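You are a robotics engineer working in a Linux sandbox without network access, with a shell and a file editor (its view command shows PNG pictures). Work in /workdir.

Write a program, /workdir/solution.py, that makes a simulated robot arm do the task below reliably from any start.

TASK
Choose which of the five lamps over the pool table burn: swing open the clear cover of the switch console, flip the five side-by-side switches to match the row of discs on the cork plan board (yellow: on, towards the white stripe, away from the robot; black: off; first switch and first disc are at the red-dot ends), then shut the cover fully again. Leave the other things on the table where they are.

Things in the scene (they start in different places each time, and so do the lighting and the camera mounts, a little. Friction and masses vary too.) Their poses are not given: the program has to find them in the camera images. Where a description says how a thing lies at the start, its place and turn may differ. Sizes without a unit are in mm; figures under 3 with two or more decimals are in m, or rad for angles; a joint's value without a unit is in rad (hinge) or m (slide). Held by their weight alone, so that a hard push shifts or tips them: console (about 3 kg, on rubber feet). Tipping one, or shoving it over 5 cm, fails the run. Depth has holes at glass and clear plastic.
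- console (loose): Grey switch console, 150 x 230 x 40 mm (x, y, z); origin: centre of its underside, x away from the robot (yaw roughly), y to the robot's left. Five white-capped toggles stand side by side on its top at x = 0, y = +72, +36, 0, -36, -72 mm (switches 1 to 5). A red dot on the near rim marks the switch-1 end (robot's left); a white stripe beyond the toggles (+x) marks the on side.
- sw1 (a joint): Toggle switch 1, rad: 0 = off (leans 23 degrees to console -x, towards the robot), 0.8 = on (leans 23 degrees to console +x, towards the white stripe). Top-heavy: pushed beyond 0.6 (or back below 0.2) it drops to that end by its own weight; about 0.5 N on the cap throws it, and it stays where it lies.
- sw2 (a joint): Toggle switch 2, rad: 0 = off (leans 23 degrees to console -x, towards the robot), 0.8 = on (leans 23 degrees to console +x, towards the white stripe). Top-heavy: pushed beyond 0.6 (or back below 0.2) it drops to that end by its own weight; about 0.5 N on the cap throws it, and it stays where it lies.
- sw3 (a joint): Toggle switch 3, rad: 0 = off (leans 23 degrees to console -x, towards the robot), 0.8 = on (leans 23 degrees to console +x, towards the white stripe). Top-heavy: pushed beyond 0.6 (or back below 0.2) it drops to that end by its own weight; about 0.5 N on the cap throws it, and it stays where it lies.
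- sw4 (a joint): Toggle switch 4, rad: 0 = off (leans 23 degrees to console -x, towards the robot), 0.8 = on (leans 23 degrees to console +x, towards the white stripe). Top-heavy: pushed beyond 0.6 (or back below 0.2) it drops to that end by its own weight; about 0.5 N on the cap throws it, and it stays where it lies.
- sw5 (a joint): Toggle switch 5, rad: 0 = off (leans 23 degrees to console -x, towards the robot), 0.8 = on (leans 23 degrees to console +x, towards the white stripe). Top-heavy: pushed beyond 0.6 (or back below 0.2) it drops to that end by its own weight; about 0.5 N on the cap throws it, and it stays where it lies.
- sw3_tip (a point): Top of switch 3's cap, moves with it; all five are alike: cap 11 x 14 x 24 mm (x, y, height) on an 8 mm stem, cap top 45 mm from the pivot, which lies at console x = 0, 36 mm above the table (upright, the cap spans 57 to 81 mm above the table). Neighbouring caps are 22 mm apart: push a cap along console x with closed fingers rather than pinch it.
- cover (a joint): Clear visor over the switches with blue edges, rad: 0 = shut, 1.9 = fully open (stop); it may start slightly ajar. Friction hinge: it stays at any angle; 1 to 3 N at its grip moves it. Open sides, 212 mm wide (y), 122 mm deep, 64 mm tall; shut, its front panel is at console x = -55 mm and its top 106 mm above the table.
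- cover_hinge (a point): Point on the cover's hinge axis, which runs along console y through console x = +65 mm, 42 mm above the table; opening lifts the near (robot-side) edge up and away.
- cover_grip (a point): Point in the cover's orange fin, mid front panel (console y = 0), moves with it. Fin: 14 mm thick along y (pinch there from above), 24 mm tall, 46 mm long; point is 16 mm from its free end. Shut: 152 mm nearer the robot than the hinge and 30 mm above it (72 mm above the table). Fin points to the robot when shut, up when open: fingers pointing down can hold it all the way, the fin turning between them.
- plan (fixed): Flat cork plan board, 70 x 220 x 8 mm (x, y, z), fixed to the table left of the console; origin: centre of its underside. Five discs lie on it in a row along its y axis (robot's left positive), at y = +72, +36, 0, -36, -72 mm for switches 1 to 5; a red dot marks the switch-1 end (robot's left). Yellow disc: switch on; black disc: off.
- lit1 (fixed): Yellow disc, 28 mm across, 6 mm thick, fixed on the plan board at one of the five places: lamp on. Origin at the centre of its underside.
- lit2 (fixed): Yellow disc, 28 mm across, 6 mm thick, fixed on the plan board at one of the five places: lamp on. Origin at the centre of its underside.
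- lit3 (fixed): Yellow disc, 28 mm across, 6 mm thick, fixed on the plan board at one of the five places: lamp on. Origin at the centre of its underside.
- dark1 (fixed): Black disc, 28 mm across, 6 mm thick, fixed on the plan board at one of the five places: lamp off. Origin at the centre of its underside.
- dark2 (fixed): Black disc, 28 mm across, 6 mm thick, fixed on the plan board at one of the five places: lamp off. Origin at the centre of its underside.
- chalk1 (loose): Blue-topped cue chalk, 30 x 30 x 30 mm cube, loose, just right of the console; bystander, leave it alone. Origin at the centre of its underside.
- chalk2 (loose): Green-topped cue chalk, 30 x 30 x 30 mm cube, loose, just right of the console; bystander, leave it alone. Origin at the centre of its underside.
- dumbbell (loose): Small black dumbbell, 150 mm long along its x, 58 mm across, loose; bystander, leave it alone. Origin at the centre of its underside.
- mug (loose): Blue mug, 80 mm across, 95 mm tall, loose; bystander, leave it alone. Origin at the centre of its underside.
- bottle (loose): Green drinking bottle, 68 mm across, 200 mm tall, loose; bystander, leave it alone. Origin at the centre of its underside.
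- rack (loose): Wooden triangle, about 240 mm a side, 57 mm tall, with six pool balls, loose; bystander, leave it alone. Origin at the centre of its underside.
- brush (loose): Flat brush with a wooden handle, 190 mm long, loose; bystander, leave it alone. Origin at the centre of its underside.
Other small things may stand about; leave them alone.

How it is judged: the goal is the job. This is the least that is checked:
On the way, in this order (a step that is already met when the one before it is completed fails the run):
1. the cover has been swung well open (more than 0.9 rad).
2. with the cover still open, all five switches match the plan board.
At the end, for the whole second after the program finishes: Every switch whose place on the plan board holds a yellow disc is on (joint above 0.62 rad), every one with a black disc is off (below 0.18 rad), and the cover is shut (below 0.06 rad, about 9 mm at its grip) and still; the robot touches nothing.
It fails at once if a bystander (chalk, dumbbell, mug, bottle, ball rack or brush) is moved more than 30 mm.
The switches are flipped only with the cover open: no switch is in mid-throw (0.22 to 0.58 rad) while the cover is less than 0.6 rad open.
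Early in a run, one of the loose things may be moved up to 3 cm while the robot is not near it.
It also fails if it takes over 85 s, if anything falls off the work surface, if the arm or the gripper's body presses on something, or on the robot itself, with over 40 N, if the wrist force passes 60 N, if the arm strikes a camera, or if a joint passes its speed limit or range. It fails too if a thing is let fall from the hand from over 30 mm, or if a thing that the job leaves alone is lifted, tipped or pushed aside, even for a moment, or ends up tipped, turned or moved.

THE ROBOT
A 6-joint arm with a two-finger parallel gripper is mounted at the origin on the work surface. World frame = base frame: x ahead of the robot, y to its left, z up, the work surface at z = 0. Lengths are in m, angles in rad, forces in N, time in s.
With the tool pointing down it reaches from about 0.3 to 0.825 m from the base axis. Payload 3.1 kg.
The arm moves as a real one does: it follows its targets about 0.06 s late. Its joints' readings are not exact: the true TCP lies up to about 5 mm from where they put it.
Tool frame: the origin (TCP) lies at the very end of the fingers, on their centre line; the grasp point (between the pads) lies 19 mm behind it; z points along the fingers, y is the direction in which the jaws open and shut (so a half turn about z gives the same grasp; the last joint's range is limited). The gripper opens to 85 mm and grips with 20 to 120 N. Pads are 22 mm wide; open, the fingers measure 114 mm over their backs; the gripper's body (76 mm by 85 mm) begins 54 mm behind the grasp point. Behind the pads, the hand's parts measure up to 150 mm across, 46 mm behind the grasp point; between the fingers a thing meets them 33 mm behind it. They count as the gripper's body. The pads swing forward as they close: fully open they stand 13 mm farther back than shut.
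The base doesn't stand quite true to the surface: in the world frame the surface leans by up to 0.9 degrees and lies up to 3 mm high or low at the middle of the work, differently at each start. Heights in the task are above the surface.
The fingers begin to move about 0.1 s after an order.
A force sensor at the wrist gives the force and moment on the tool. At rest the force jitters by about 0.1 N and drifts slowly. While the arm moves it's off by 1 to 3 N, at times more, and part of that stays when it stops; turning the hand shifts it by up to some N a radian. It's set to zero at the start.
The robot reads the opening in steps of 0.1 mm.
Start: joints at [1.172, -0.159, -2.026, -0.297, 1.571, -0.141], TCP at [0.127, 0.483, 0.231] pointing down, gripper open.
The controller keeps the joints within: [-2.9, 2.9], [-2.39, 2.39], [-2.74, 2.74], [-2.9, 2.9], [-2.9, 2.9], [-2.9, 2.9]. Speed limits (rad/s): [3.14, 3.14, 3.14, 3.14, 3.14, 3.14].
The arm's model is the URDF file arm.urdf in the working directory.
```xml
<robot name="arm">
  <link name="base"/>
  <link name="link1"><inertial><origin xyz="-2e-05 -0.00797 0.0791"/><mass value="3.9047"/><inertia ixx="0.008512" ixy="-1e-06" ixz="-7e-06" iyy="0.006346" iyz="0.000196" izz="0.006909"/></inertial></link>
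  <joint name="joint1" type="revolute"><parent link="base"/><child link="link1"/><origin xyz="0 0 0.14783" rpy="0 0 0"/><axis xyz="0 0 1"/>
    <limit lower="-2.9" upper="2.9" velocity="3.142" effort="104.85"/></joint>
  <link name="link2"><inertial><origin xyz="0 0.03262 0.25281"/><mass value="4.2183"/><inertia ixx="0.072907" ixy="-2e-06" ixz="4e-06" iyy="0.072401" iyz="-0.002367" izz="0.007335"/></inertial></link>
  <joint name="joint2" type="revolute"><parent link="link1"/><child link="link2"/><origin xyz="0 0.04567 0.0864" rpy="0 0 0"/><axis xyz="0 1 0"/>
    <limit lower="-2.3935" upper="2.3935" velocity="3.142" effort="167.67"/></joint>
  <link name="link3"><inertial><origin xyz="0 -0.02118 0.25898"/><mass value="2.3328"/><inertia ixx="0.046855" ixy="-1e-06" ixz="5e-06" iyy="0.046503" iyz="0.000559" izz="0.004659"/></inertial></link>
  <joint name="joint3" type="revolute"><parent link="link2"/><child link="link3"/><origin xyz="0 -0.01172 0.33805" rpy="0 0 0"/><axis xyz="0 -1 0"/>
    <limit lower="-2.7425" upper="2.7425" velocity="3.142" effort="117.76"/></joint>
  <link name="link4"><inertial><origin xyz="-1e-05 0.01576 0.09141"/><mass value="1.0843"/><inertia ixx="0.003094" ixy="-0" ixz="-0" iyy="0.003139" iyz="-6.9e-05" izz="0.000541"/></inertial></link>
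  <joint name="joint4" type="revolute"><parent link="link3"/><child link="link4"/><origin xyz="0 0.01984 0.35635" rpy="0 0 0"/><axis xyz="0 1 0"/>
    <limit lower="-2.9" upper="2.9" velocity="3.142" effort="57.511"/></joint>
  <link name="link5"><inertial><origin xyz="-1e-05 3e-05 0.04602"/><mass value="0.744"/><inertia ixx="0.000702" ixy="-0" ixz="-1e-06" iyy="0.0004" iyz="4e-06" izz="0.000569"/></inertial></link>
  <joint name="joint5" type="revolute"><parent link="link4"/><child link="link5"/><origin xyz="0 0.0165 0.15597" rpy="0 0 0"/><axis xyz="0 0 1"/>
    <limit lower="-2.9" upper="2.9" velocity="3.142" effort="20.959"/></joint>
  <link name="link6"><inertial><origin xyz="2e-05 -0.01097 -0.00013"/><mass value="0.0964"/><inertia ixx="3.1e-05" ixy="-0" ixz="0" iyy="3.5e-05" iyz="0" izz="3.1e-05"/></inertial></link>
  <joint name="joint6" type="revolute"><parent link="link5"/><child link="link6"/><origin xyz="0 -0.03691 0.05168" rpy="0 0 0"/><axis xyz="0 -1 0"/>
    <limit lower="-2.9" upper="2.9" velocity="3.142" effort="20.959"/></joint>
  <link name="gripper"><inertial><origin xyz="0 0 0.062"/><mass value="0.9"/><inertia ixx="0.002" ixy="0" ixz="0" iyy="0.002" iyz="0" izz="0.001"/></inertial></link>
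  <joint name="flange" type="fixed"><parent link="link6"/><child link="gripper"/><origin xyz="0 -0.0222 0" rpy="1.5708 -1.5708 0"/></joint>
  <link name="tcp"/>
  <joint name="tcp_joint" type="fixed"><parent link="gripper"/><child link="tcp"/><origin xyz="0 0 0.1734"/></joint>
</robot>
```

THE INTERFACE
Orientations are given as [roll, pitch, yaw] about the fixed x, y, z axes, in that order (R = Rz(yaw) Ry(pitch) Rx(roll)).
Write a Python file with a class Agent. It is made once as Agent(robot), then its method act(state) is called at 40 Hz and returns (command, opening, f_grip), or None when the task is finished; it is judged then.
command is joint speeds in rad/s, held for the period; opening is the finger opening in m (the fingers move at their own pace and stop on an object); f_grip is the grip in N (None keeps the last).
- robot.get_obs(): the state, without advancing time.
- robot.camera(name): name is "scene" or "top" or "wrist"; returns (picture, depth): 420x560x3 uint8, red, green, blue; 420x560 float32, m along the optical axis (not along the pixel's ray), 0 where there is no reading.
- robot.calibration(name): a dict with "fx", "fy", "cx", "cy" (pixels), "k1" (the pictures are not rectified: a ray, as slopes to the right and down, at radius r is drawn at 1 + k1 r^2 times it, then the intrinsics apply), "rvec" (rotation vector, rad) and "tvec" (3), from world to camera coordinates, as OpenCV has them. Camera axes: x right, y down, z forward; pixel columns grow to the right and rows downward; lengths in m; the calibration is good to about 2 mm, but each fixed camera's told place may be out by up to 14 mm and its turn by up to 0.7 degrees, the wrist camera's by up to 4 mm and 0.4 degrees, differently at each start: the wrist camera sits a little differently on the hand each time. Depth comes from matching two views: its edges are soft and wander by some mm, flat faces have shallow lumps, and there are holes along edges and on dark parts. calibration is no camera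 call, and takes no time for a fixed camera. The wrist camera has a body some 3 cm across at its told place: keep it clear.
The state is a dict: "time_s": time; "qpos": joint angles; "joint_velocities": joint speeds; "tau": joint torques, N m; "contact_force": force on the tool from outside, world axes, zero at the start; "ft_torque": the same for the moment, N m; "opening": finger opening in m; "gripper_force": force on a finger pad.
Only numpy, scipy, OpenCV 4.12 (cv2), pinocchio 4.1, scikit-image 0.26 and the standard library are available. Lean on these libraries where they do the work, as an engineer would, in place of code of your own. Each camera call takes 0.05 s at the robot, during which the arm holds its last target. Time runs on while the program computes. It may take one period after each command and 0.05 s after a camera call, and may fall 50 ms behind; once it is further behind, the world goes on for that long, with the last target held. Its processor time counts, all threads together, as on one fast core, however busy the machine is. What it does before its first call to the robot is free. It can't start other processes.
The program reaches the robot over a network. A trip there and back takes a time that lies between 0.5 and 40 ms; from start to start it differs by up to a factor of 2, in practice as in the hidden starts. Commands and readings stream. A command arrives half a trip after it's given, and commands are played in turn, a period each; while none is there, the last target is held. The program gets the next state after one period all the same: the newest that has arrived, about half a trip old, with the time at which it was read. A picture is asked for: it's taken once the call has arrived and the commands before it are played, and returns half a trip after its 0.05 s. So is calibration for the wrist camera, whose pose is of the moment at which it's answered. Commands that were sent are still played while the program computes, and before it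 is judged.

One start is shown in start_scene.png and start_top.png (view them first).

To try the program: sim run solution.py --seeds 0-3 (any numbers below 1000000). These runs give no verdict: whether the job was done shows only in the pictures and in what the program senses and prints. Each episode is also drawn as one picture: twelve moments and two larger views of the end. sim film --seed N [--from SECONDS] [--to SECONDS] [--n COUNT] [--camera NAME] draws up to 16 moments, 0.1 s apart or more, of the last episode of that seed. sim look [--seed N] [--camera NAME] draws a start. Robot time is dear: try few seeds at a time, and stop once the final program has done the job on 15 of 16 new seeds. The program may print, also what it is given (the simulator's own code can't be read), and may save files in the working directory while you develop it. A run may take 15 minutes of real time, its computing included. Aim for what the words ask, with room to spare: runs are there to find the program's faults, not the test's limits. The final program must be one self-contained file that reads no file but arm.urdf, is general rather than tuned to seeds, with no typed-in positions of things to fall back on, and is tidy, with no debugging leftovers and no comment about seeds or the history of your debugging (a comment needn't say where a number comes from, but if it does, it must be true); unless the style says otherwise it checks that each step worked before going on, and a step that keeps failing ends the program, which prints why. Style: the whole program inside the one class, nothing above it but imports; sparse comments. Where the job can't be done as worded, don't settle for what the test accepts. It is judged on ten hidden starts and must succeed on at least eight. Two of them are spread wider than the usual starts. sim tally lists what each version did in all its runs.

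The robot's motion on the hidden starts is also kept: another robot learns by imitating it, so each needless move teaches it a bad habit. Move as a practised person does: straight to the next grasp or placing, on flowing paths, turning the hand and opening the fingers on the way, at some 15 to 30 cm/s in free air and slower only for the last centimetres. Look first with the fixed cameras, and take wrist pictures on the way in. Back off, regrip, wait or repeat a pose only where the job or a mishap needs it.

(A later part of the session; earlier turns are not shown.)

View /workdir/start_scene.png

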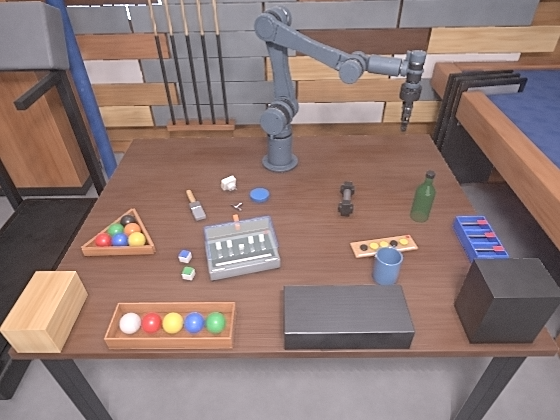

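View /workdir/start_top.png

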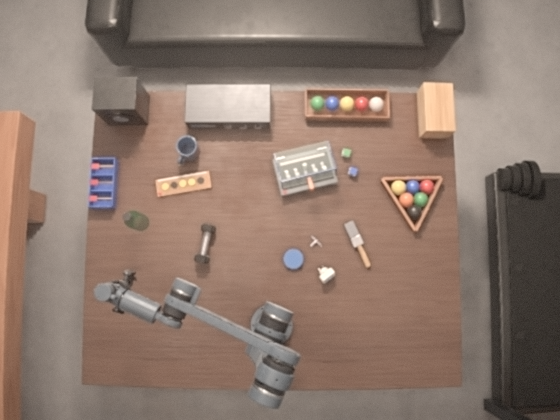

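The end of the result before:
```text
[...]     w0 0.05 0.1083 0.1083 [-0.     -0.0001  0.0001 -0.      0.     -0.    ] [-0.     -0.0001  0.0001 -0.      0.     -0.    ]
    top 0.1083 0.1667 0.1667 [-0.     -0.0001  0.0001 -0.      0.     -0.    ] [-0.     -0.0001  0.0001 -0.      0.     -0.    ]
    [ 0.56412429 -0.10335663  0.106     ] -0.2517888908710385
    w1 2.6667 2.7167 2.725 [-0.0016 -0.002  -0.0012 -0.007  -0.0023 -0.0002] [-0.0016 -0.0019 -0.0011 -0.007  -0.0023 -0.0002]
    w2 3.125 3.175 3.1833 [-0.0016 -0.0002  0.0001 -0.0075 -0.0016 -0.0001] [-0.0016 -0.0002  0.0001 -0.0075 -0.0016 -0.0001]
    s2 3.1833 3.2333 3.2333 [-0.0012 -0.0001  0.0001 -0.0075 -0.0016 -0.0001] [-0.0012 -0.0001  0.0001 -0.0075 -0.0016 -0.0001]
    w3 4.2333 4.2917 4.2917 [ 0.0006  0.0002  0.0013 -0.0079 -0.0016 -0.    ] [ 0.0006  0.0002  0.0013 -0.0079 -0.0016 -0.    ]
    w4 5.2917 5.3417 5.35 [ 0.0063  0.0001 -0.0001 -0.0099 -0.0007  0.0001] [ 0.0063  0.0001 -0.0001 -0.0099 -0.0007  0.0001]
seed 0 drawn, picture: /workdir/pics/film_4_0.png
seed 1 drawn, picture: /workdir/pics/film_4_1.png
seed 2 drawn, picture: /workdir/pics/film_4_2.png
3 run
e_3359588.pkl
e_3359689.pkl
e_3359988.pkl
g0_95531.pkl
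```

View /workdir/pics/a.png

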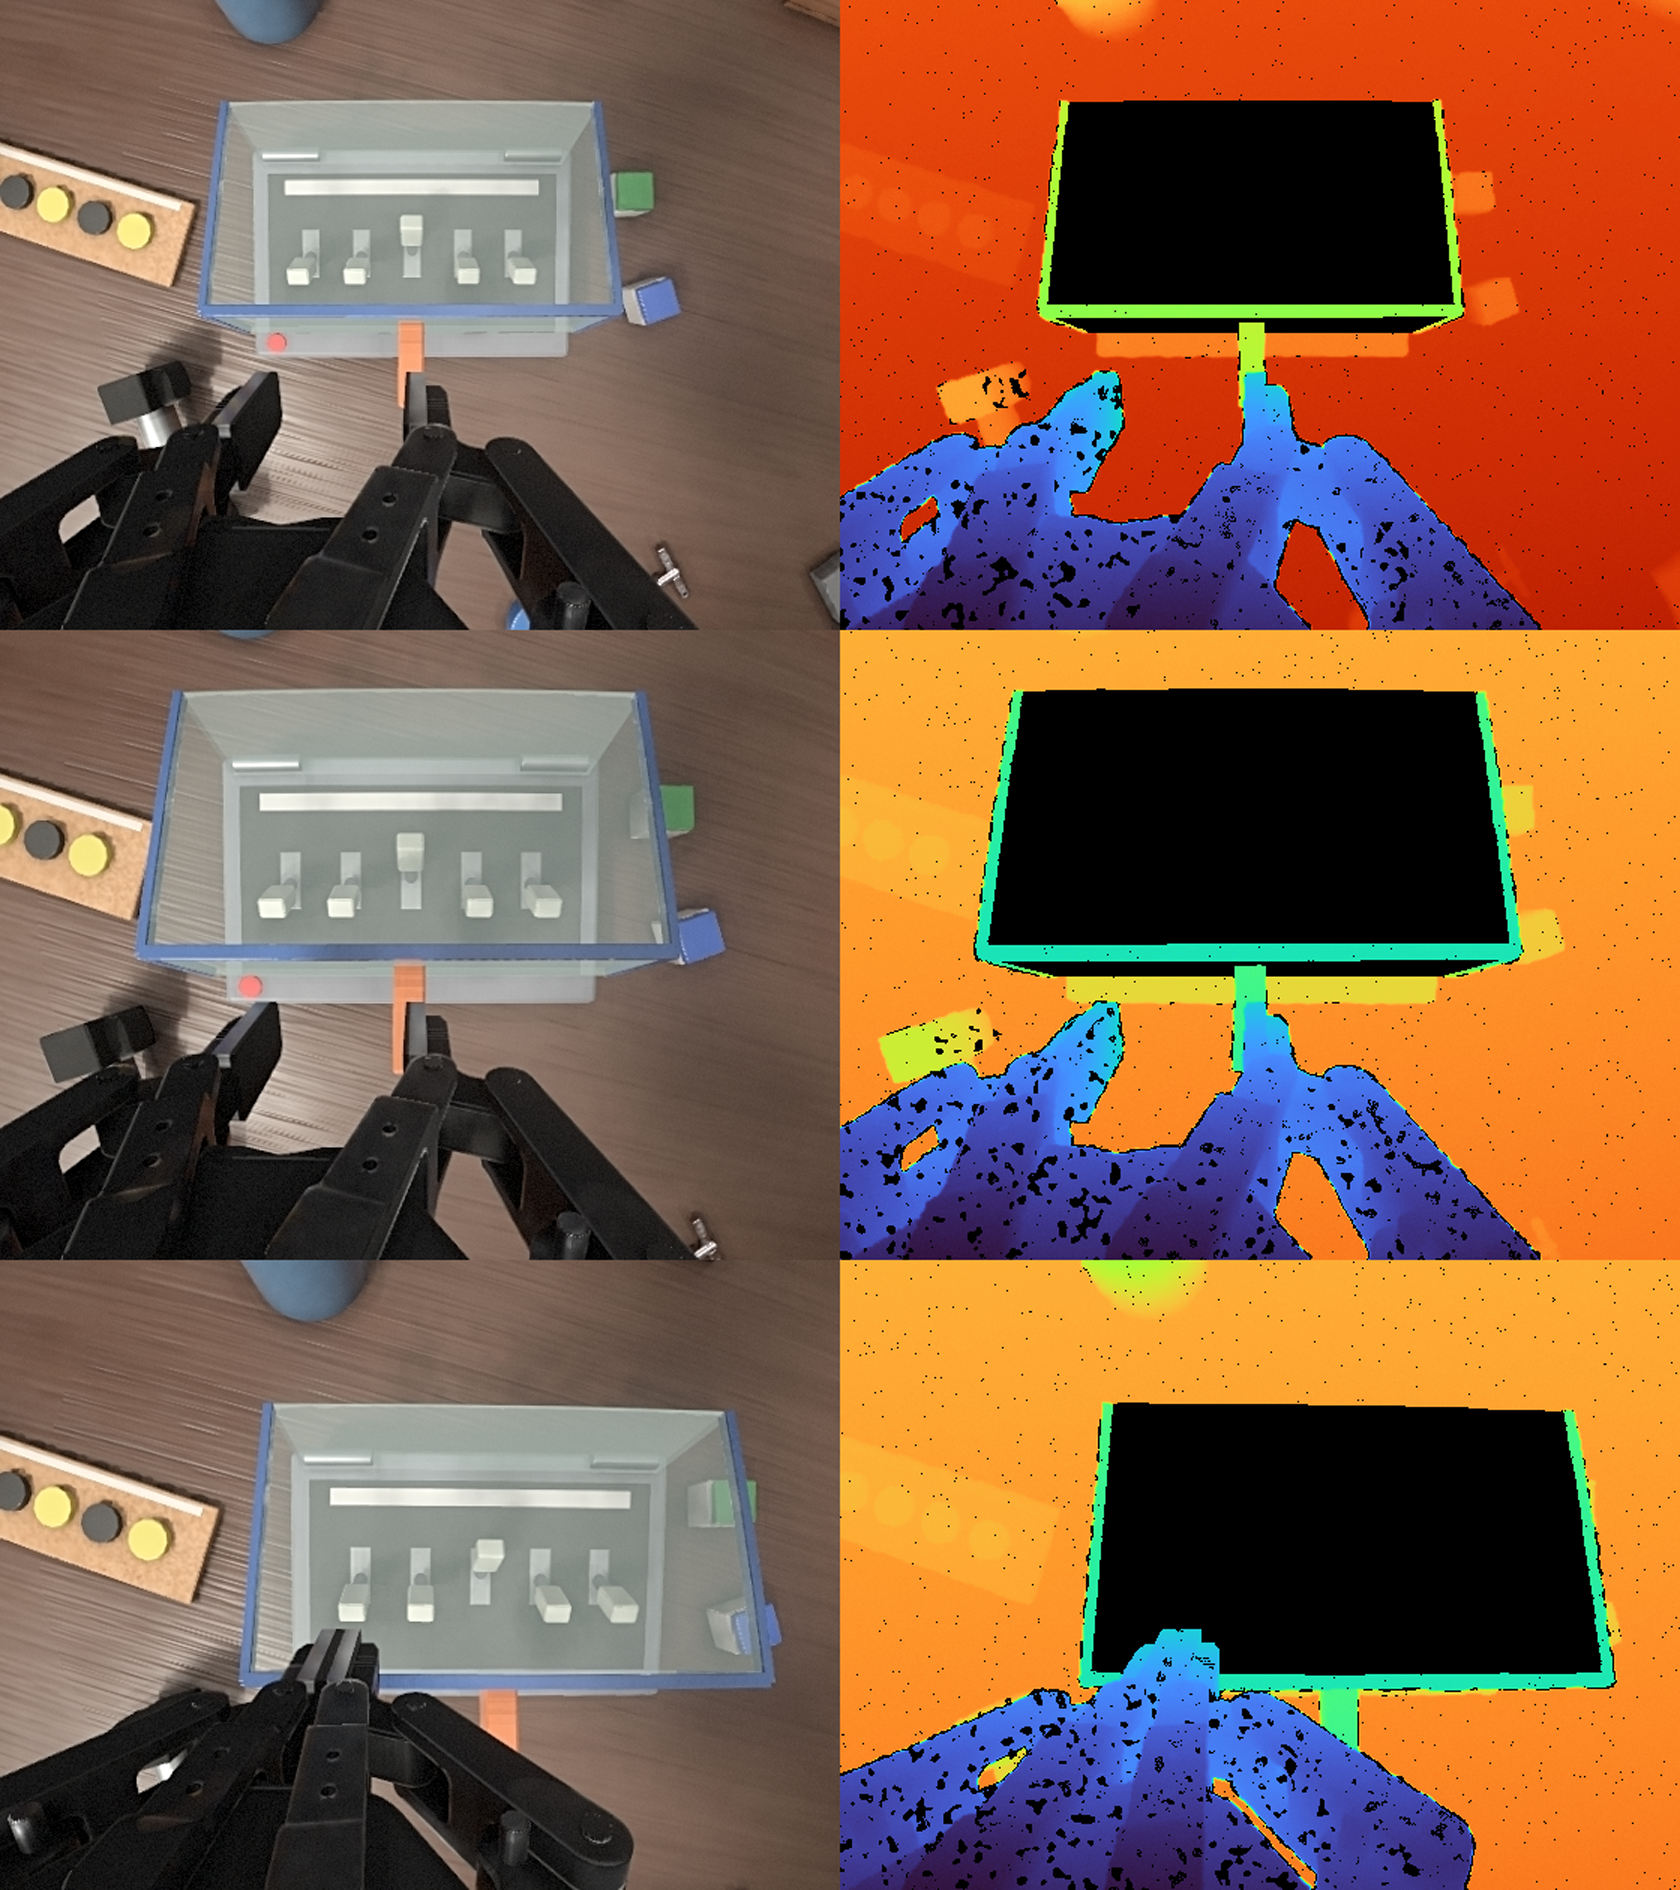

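```bash
cd /workdir; cat > dev/an.py <<'E'
import pickle,glob,cv2,numpy as np,pinocchio as pin
np.set_printoptions(precision=4,suppress=True,linewidth=200)
m=pin.buildModelFromUrdf('arm.urdf');da=m.createData();f=m.getFrameId('tcp')
def fk(q):
    pin.framesForwardKinematics(m,da,q);return da.oMf[f].copy()
fs=sorted(glob.glob('data/e_*'))
for fn in fs:
    D=pickle.load(open(fn,'rb'))
    print(fn,D['rough'])
    for k in ['w0','w1','w2','w3','w4']:
        d=D[k];c=d['c'];R=cv2.Rodrigues(c['rvec'])[0]
        X=fk(d['e']['qpos']).inverse()*pin.SE3(R.T,-R.T@c['tvec'])
        print(k,X.translation,pin.log3(X.rotation),c['fx'],c['cx'],c['cy'],c['k1'],d['e']['opening'], (fk(d['e']['qpos']).translation-fk(d['q']).translation)*1000)
L=D['log']
for i in range(3,len(L),4):
    st,q=L[i]; qd=L[i-3][1]
    print('%.2f'%st['time_s'],(st['qpos']-qd)*1000,(L[i][1]-L[i-1][1])*40,st['contact_force'],'%.4f'%st['opening'])
E
python3 dev/an.py; python3 - <<'E'
import pickle,glob,cv2,numpy as np
Ds=[pickle.load(open(f,'rb')) for f in sorted(glob.glob('/workdir/data/e_*'))]
cv2.imwrite('/workdir/pics/a.png',np.vstack([np.hstack([cv2.resize(D[k]['im'][220:320,130:330,::-1],None,fx=4,fy=4,interpolation=cv2.INTER_NEAREST) for k in ['w2','w4']]) for D in Ds]))
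E
```

View /workdir/pics/a.png

View /workdir/pics/film_4_0.png

```text
data/e_3359588.pkl (array([0.5439, 0.1436, 0.    ]), np.float64(0.26893308517973036))
w0 [ 0.0713  0.0236 -0.1436] [-0.2242 -0.2225  1.5591] 289.69026729297343 278.24448971024367 205.4607360774487 -0.053545709349413856 0.08539799999999999 [-0.0007 -0.0136  0.0236]
w1 [ 0.0712  0.0236 -0.1436] [-0.2243 -0.2226  1.5591] 289.69026729297343 278.24448971024367 205.4607360774487 -0.053545709349413856 0.045021 [ 4.1385 -2.5285  5.4104]
w2 [ 0.0713  0.0236 -0.1436] [-0.2242 -0.2226  1.5591] 289.69026729297343 278.24448971024367 205.4607360774487 -0.053545709349413856 0.045021 [ 4.3781 -2.2784  5.5599]
w3 [ 0.0713  0.0236 -0.1436] [-0.2242 -0.2225  1.559 ] 289.69026729297343 278.24448971024367 205.4607360774487 -0.053545709349413856 0.045021 [ 5.2958 -2.1222  5.8007]
w4 [ 0.0713  0.0235 -0.1436] [-0.2242 -0.2225  1.5588] 289.69026729297343 278.24448971024367 205.4607360774487 -0.053545709349413856 0.0 [3.5382 2.0652 5.0065]
data/e_3359689.pkl (array([ 0.5641, -0.1034,  0.    ]), np.float64(-0.2517888908710385))
w0 [ 0.0713  0.0237 -0.1436] [-0.2242 -0.2226  1.5591] 289.69026729297343 278.24448971024367 205.4607360774487 -0.053545709349413856 0.08539799999999999 [0.0246 0.0258 0.0763]
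w1 [ 0.0713  0.0236 -0.1436] [-0.2242 -0.2226  1.559 ] 289.69026729297343 278.24448971024367 205.4607360774487 -0.053545709349413856 0.045021 [ 0.6135 -1.5986  2.0479]
w2 [ 0.0713  0.0237 -0.1436] [-0.2242 -0.2225  1.5591] 289.69026729297343 278.24448971024367 205.4607360774487 -0.053545709349413856 0.045021 [ 1.1122 -1.584   2.0087]
w3 [ 0.0713  0.0236 -0.1436] [-0.2243 -0.2226  1.559 ] 289.69026729297343 278.24448971024367 205.4607360774487 -0.053545709349413856 0.045021 [ 1.8416 -0.6744  2.5235]
w4 [ 0.0713  0.0237 -0.1436] [-0.2243 -0.2226  1.5591] 289.69026729297343 278.24448971024367 205.4607360774487 -0.053545709349413856 0.0 [2.0745 2.775  2.4075]
data/e_3359988.pkl (array([ 0.5453, -0.0545,  0.    ]), np.float64(-0.29489848167603766))
w0 [ 0.0713  0.0236 -0.1436] [-0.2242 -0.2225  1.559 ] 289.69026729297343 278.24448971024367 205.4607360774487 -0.053545709349413856 0.08539799999999999 [ 0.0036 -0.0148  0.0085]
w1 [ 0.0712  0.0237 -0.1436] [-0.2243 -0.2226  1.5591] 289.69026729297343 278.24448971024367 205.4607360774487 -0.053545709349413856 0.045021 [ 2.9443 -2.3142  5.317 ]
w2 [ 0.0713  0.0237 -0.1436] [-0.2242 -0.2226  1.5591] 289.69026729297343 278.24448971024367 205.4607360774487 -0.053545709349413856 0.045021 [ 3.5099 -2.3283  5.5818]
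w3 [ 0.0713  0.0236 -0.1436] [-0.2243 -0.2226  1.559 ] 289.69026729297343 278.24448971024367 205.4607360774487 -0.053545709349413856 0.045021 [ 4.5153 -1.6073  5.8506]
w4 [ 0.0713  0.0236 -0.1436] [-0.2242 -0.2226  1.559 ] 289.69026729297343 278.24448971024367 205.4607360774487 -0.053545709349413856 0.0 [ 3.989  -0.2553  5.002 ]
0.24 [-0.0188 -0.1041 -0.0347  0.0162 -0.0311  0.0487] [-0.0134 -0.0186 -0.0187 -0.0026 -0.0019  0.0087] [ 0.042  -0.023  -0.0637] 0.0854
0.34 [ 1.0369 -0.2164  1.4623  0.2663  0.1852 -0.6817] [-0.0565 -0.0779 -0.0779 -0.0108 -0.0082  0.0362] [-0.5557  0.3807 -0.0797] 0.0766
0.44 [ 3.3309 -0.9311  5.5391 -1.8598  0.8546 -0.996 ] [-0.1232 -0.1671 -0.1653 -0.0215 -0.0175  0.0762] [-0.2527  0.3066  0.8667] 0.0627
0.54 [ 4.1233 -1.5886  5.5219 -3.7169  1.2578 -0.2101] [-0.2092 -0.2751 -0.2667 -0.0304 -0.0288  0.1209] [-1.074   0.692  -1.4358] 0.0479
0.64 [ 1.5847 -2.3121  4.8004 -5.0714  0.0466  0.3601] [-0.3121 -0.3913 -0.368  -0.0329 -0.0407  0.1618] [-0.5269  1.9941  0.3555] 0.0450
0.74 [ 0.0543 -3.0772  4.393  -5.1349 -0.0492  0.4566] [-0.431  -0.5053 -0.456  -0.0257 -0.0519  0.1902] [-2.4108 -0.3074 -0.0634] 0.0450
0.84 [-0.8727 -3.8537  4.1488 -5.0328 -0.0543  0.4155] [-0.565  -0.6059 -0.5198 -0.0084 -0.0607  0.1985] [-0.2924 -0.4034  0.1547] 0.0450
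0.94 [-1.567  -4.5928  4.0334 -4.8986 -0.082   0.2801] [-0.7121 -0.6802 -0.552   0.0137 -0.065   0.1816] [-0.7401 -0.956  -1.2668] 0.0450
1.04 [-2.2153 -5.2309  4.081  -5.972  -0.0579 -0.0433] [-0.8668 -0.7124 -0.549   0.0288 -0.0628  0.1391] [0.9058 1.3412 0.8154] 0.0450
1.14 [-2.8111 -5.6824  4.2414 -8.6753 -0.0091 -0.3782] [-1.0179 -0.6847 -0.512   0.0192 -0.0525  0.0775] [0.857  1.2638 0.4744] 0.0450
1.24 [ -3.3275  -5.9014   4.5763 -10.7725   0.0709  -0.7071] [-1.1471 -0.5813 -0.4459 -0.0338 -0.0342  0.0119] [-0.5465  1.2098 -0.0705] 0.0450
1.34 [-3.6427 -5.7258  5.0474 -8.1436  0.1483 -0.7747] [-1.2314 -0.3975 -0.3577 -0.1393 -0.0103 -0.037 ] [-0.2694  0.8779 -2.1441] 0.0450
1.44 [-3.7469 -4.9966  5.227  -6.4103  0.218   2.3358] [-1.2507 -0.1489 -0.2549 -0.2864  0.0141 -0.0504] [ 1.2451 -2.6725 -0.227 ] 0.0450
1.54 [-3.6772 -4.0964  5.7732 -7.2686 -0.8918  3.9259] [-1.1981  0.1248 -0.1442 -0.4419  0.0329 -0.0219] [0.3908 1.1125 0.1567] 0.0450
1.64 [-3.6014 -6.2723  6.3242 -7.8855 -3.8455  4.3326] [-1.0847  0.3707 -0.0336 -0.5624  0.0425  0.0376] [ 2.2984 -1.0842  3.7702] 0.0450
1.74 [-4.4506 -6.6838  6.6192 -7.8259 -3.7242  1.3722] [-0.9336  0.5439  0.0665 -0.6165  0.0429  0.1067] [ 1.7553 -0.5869  0.4764] 0.0450
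1.84 [-10.0323  -6.6083   1.3966  -7.8161  -3.7538   0.4166] [-0.7693  0.6243  0.1444 -0.5982  0.0369  0.1639] [ 2.2848 -1.3894  0.0019] 0.0450
1.94 [-10.9197  -6.0755  -2.4408  -6.6315  -5.4389   0.4991] [-0.6098  0.6191  0.1914 -0.525   0.0281  0.1962] [ 3.649  -1.6499 -0.395 ] 0.0450
2.04 [-10.4336  -6.2418  -2.1767  -6.3912  -5.1211   0.3946] [-0.4648  0.5509  0.2047 -0.4232  0.0193  0.1998] [ 3.1164 -1.5923 -0.0783] 0.0450
2.14 [-9.9676 -6.4557 -2.2146 -5.8563 -5.174   0.2129] [-0.3378  0.4457  0.188  -0.3154  0.012   0.1783] [ 0.3772 -1.0183  0.5839] 0.0450
2.24 [-9.4682 -6.7929 -2.3395 -5.4414 -5.1675 -0.0243] [-0.2295  0.3254  0.1497 -0.2159  0.0069  0.1394] [ 2.0517 -2.9963  0.5544] 0.0450
2.34 [-9.0979 -7.1581 -2.4578 -5.174  -5.0884 -0.2278] [-0.1397  0.2072  0.1009 -0.1313  0.0036  0.0929] [ 1.7907 -1.6412  0.0707] 0.0450
2.44 [-7.1519 -5.7445  0.0509 -5.8701 -3.9444 -0.1704] [-0.0692  0.1053  0.0529 -0.0649  0.0016  0.0484] [ 1.5298 -1.5464 -0.3558] 0.0450
2.54 [-4.6486 -3.9212  2.5868 -6.4391 -3.152  -0.1989] [-0.021   0.0323  0.0164 -0.0197  0.0005  0.015 ] [ 0.6773 -2.3097  0.4557] 0.0450
2.64 [-2.6396 -2.4672  4.1566 -6.6781 -2.6177 -0.1627] [-0.0004  0.0006  0.0003 -0.0003  0.      0.0003] [ 1.5266 -1.8668  0.1369] 0.0450
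2.80 [-2.3893 -1.1126  5.5675 -7.0721 -2.2504  0.0143] [0. 0. 0. 0. 0. 0.] [ 1.4973 -1.9471  0.0698] 0.0450
2.90 [-2.399  -0.6442  6.0093 -7.2122 -2.1234 -0.0037] [ 0.  0.  0.  0. -0.  0.] [ 1.4519 -2.0653  0.2721] 0.0450
3.00 [-2.4292 -0.3645  6.2803 -7.2567 -2.0192  0.0371] [-0.  0.  0. -0.  0.  0.] [ 1.3064 -2.2056  0.2612] 0.0450
3.10 [-2.4239 -0.2376  6.4527 -7.3074 -1.9339  0.03  ] [-0.  0.  0. -0.  0. -0.] [ 1.4832 -1.806   0.243 ] 0.0450
3.31 [-1.6778 -0.0396  6.6111 -7.5811 -1.909   0.0399] [ 0.      0.0398 -0.031  -0.0707  0.      0.    ] [ 1.4321 -2.0677  0.1104] 0.0450
3.41 [-1.0241  0.4257  9.178  -8.8843 -1.8988  0.0087] [ 0.      0.1388 -0.1026 -0.2414  0.      0.    ] [ 0.5632 -2.1319  0.5379] 0.0450
3.51 [ -0.6082   0.532   13.6826 -10.8648  -1.9119   0.06  ] [ 0.      0.2441 -0.1613 -0.4054  0.     -0.    ] [ 2.0661 -1.5667  1.0152] 0.0450
3.61 [ -0.4571   1.3958  12.6533 -10.1162  -1.9158   0.0069] [ 0.      0.3128 -0.1772 -0.49   -0.      0.    ] [ 1.1618 -1.5433 -0.9611] 0.0450
3.71 [-0.4389  1.5994 12.6276 -9.5684 -1.9178  0.0188] [-0.      0.3087 -0.1485 -0.4571  0.      0.    ] [ 1.2252 -2.8374  0.3731] 0.0450
3.81 [-0.4376  1.5134 12.6836 -8.3416 -1.9328  0.0519] [ 0.      0.2205 -0.0927 -0.3132  0.      0.    ] [ 1.7558 -2.2514 -0.3525] 0.0450
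3.91 [-0.4745  1.1364 12.6191 -7.1698 -1.8887  0.0331] [ 0.      0.0876 -0.0341 -0.1217  0.      0.    ] [ 1.9563 -1.8789 -0.3254] 0.0450
4.01 [-0.4609  0.546  10.8708 -6.7083 -1.9069  0.0483] [-0.      0.0019 -0.0007 -0.0026  0.      0.    ] [ 1.2399 -1.4742 -0.0492] 0.0450
4.11 [-0.4105  0.2121  9.4963 -7.5743 -1.9109  0.0209] [0. 0. 0. 0. 0. 0.] [ 1.4011 -1.7277  0.5859] 0.0450
4.21 [-0.4281  0.266   8.4424 -7.6562 -1.8992  0.047 ] [-0. -0. -0. -0.  0. -0.] [ 1.4748 -1.8448  0.4198] 0.0450
4.37 [-0.4122  0.2125  7.53   -7.6287 -1.9262 -0.0089] [ 0.0278  0.0599  0.0487 -0.0107 -0.0055  0.0273] [ 1.2988 -1.8159  0.0033] 0.0450
4.47 [-0.0251  0.1466  3.6486 -7.8978 -1.4833  0.7185] [ 0.0925  0.1998  0.1656 -0.0325 -0.0183  0.0907] [ 1.2509 -1.6405  0.1223] 0.0355
4.57 [ 0.3504  1.2499  1.1716 -7.2192  0.1884  1.0302] [ 0.1469  0.32    0.2762 -0.0407 -0.029   0.144 ] [ 1.2917 -1.9013 -0.5743] 0.0205
4.67 [ 0.4509  1.5819  3.9989 -7.8172  0.9886  1.0438] [ 0.1649  0.3639  0.3307 -0.0292 -0.0325  0.1617] [ 1.2692 -3.2116 -0.0495] 0.0054
4.77 [ 0.4257  1.7243  4.1597 -7.5278  1.1576  0.8252] [ 0.1427  0.32    0.3056 -0.0106 -0.0281  0.14  ] [ 0.3504 -3.2536  0.5793] 0.0000
4.87 [ 0.2484  1.5129  3.8923 -7.4578  1.2701  0.4523] [ 0.0923  0.2099  0.208   0.0008 -0.0181  0.0906] [ 1.8768 -2.3731  0.466 ] 0.0000
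4.97 [ 0.197   1.02    4.4345 -7.4616  1.0546  0.166 ] [ 0.0348  0.0798  0.0806  0.0019 -0.0068  0.0341] [ 1.9202 -1.8908  0.6461] 0.0000
5.07 [ 0.7194  0.371   5.083  -7.6614  0.0868 -0.0348] [ 0.0007  0.0017  0.0017  0.     -0.0001  0.0007] [ 1.7618 -2.2158 -0.1615] 0.0000
5.17 [ 1.216   0.1049  5.6155 -7.6539 -0.6622  0.1149] [ 0. -0. -0.  0.  0.  0.] [ 0.9848 -2.4828  0.2096] 0.0000
5.27 [ 1.1676  0.1462  5.8802 -7.6827 -1.115   0.1534] [ 0. -0.  0. -0.  0.  0.] [ 1.3206 -2.3301  0.4381] 0.0000
```

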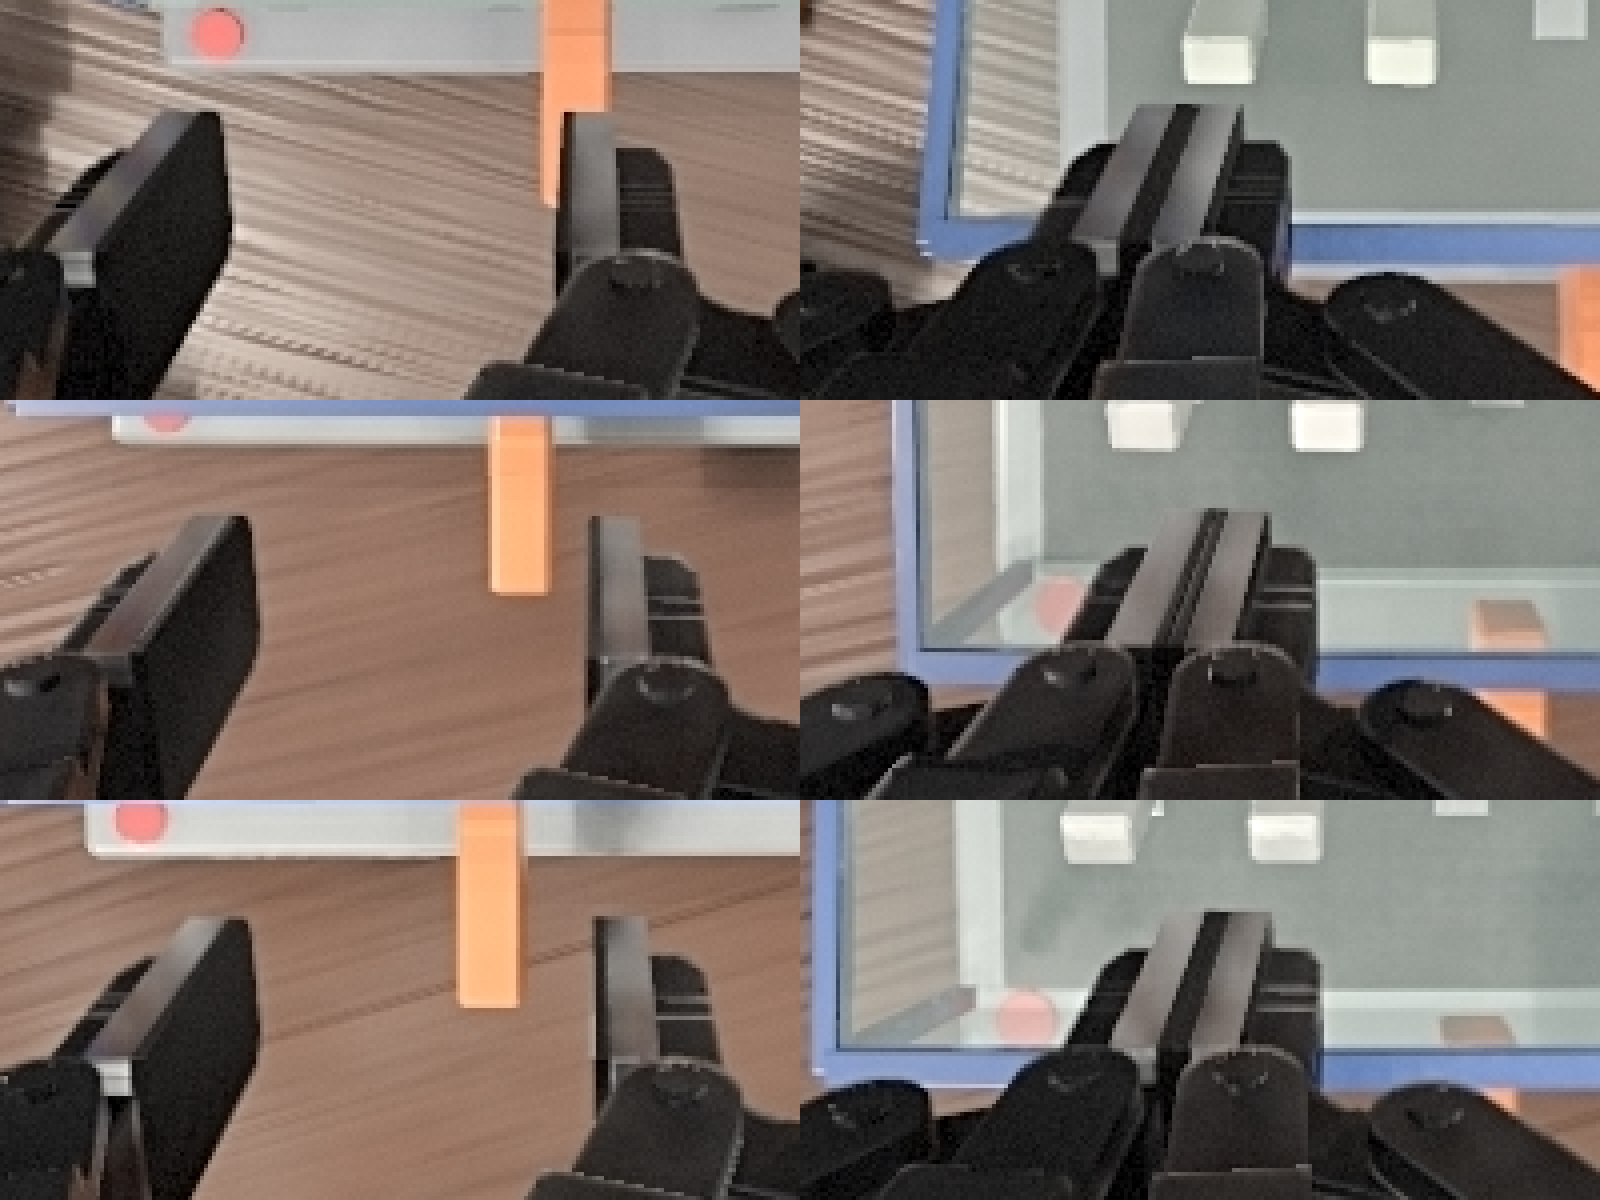

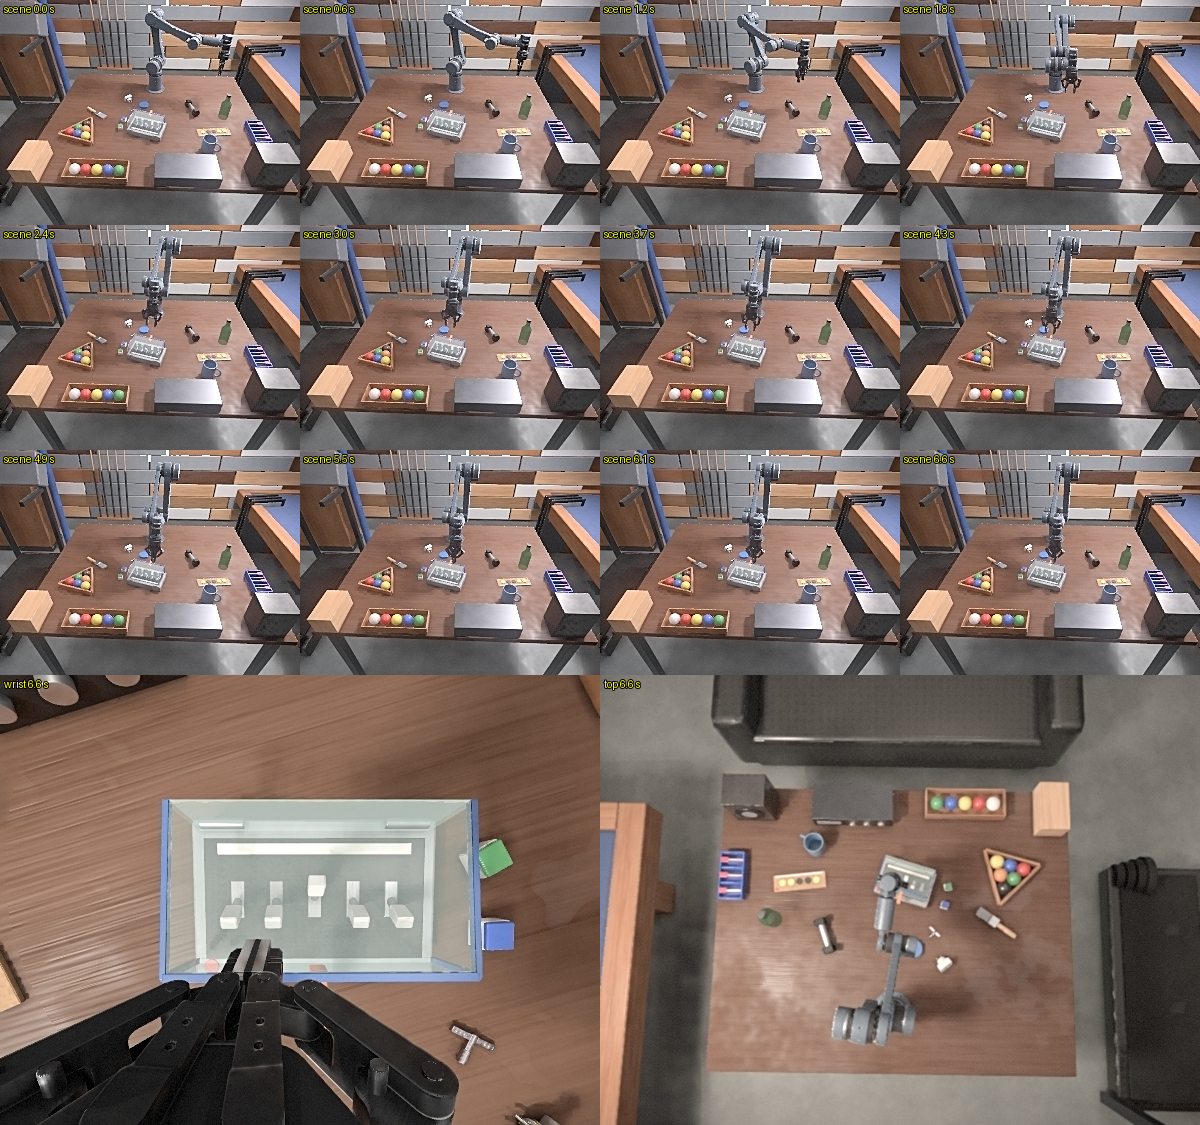

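```bash
cd /workdir; cat > dev/ortho.py <<'E'
import pickle,glob,cv2,numpy as np
np.set_printoptions(precision=4,suppress=True,linewidth=200)
out=[]
for fn in sorted(glob.glob('data/e_*')):
  D=pickle.load(open(fn,'rb'))
  row=[]
  for k in ['w2','w3']:
    d=D[k];c=d['c'];R=cv2.Rodrigues(c['rvec'])[0];K=np.array([[c['fx'],0,c['cx']],[0,c['fy'],c['cy']],[0,0,1]]);dist=np.array([c['k1'],0,0,0])
    v,u=np.mgrid[:420,:560]
    p=cv2.undistortPoints(np.stack([u,v],-1).reshape(-1,1,2).astype(float),K,dist).reshape(420,560,2)
    P=(np.dstack([p,np.ones((420,560))])*d['dp'][...,None]-c['tvec'])@R
    m,yaw=D['rough']
    Q=P[(d['dp']>0)&(abs(P[...,2])<.02)]-m
    for th in [.01,.005,.003,.002]:
        A=np.c_[Q[:,:2],np.ones(len(Q))];w=np.linalg.lstsq(A,Q[:,2],rcond=None)[0];r=A@w-Q[:,2];Q=Q[abs(r)<th]
    print(fn,k,w,r.std())
    n=np.r_[-w[:2],1];n/=np.linalg.norm(n);ex=np.r_[np.cos(yaw),np.sin(yaw),0];ex-=n*(ex@n);ex/=np.linalg.norm(ex);ey=np.cross(n,ex)
    h=(P-m-[0,0,w[2]])@n
    print(' rim',np.median(h[(abs(h-.04)<.006)&(d['dp']>0)]))
    X,Y=np.meshgrid(np.arange(.1,-.1,-.00035),np.arange(.14,-.14,-.00035),indexing='ij')
    W=m+[0,0,w[2]]+.04*n+X[...,None]*ex+Y[...,None]*ey
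    uv=cv2.projectPoints(W.reshape(-1,3),c['rvec'],c['tvec'],K,dist)[0].reshape(*X.shape,2).astype(np.float32)
    row.append(cv2.remap(d['im'],uv,None,cv2.INTER_CUBIC)[...,::-1])
  out.append(np.hstack(row))
cv2.imwrite('pics/a.png',np.vstack(out))
E
python3 dev/ortho.py
```

View /workdir/pics/a.png

```text
data/e_3359588.pkl w2 [-0.0175 -0.0053 -0.0019] 0.0007701330540410285
 rim 0.040408560512848676
data/e_3359588.pkl w3 [-0.0179 -0.0053 -0.0022] 0.0007313626786461404
 rim 0.040351928453304264
data/e_3359689.pkl w2 [-0.0028  0.0043 -0.003 ] 0.0007729646276997492
 rim 0.03873428157116919
data/e_3359689.pkl w3 [-0.0032  0.0043 -0.0032] 0.0007304237329857348
 rim 0.03975317363305483
data/e_3359988.pkl w2 [-0.0047  0.0095  0.0026] 0.0007711974567458951
 rim 0.04011264247000858
data/e_3359988.pkl w3 [-0.0051  0.0096  0.0023] 0.0007302091530762121
 rim 0.04029378548980515
```

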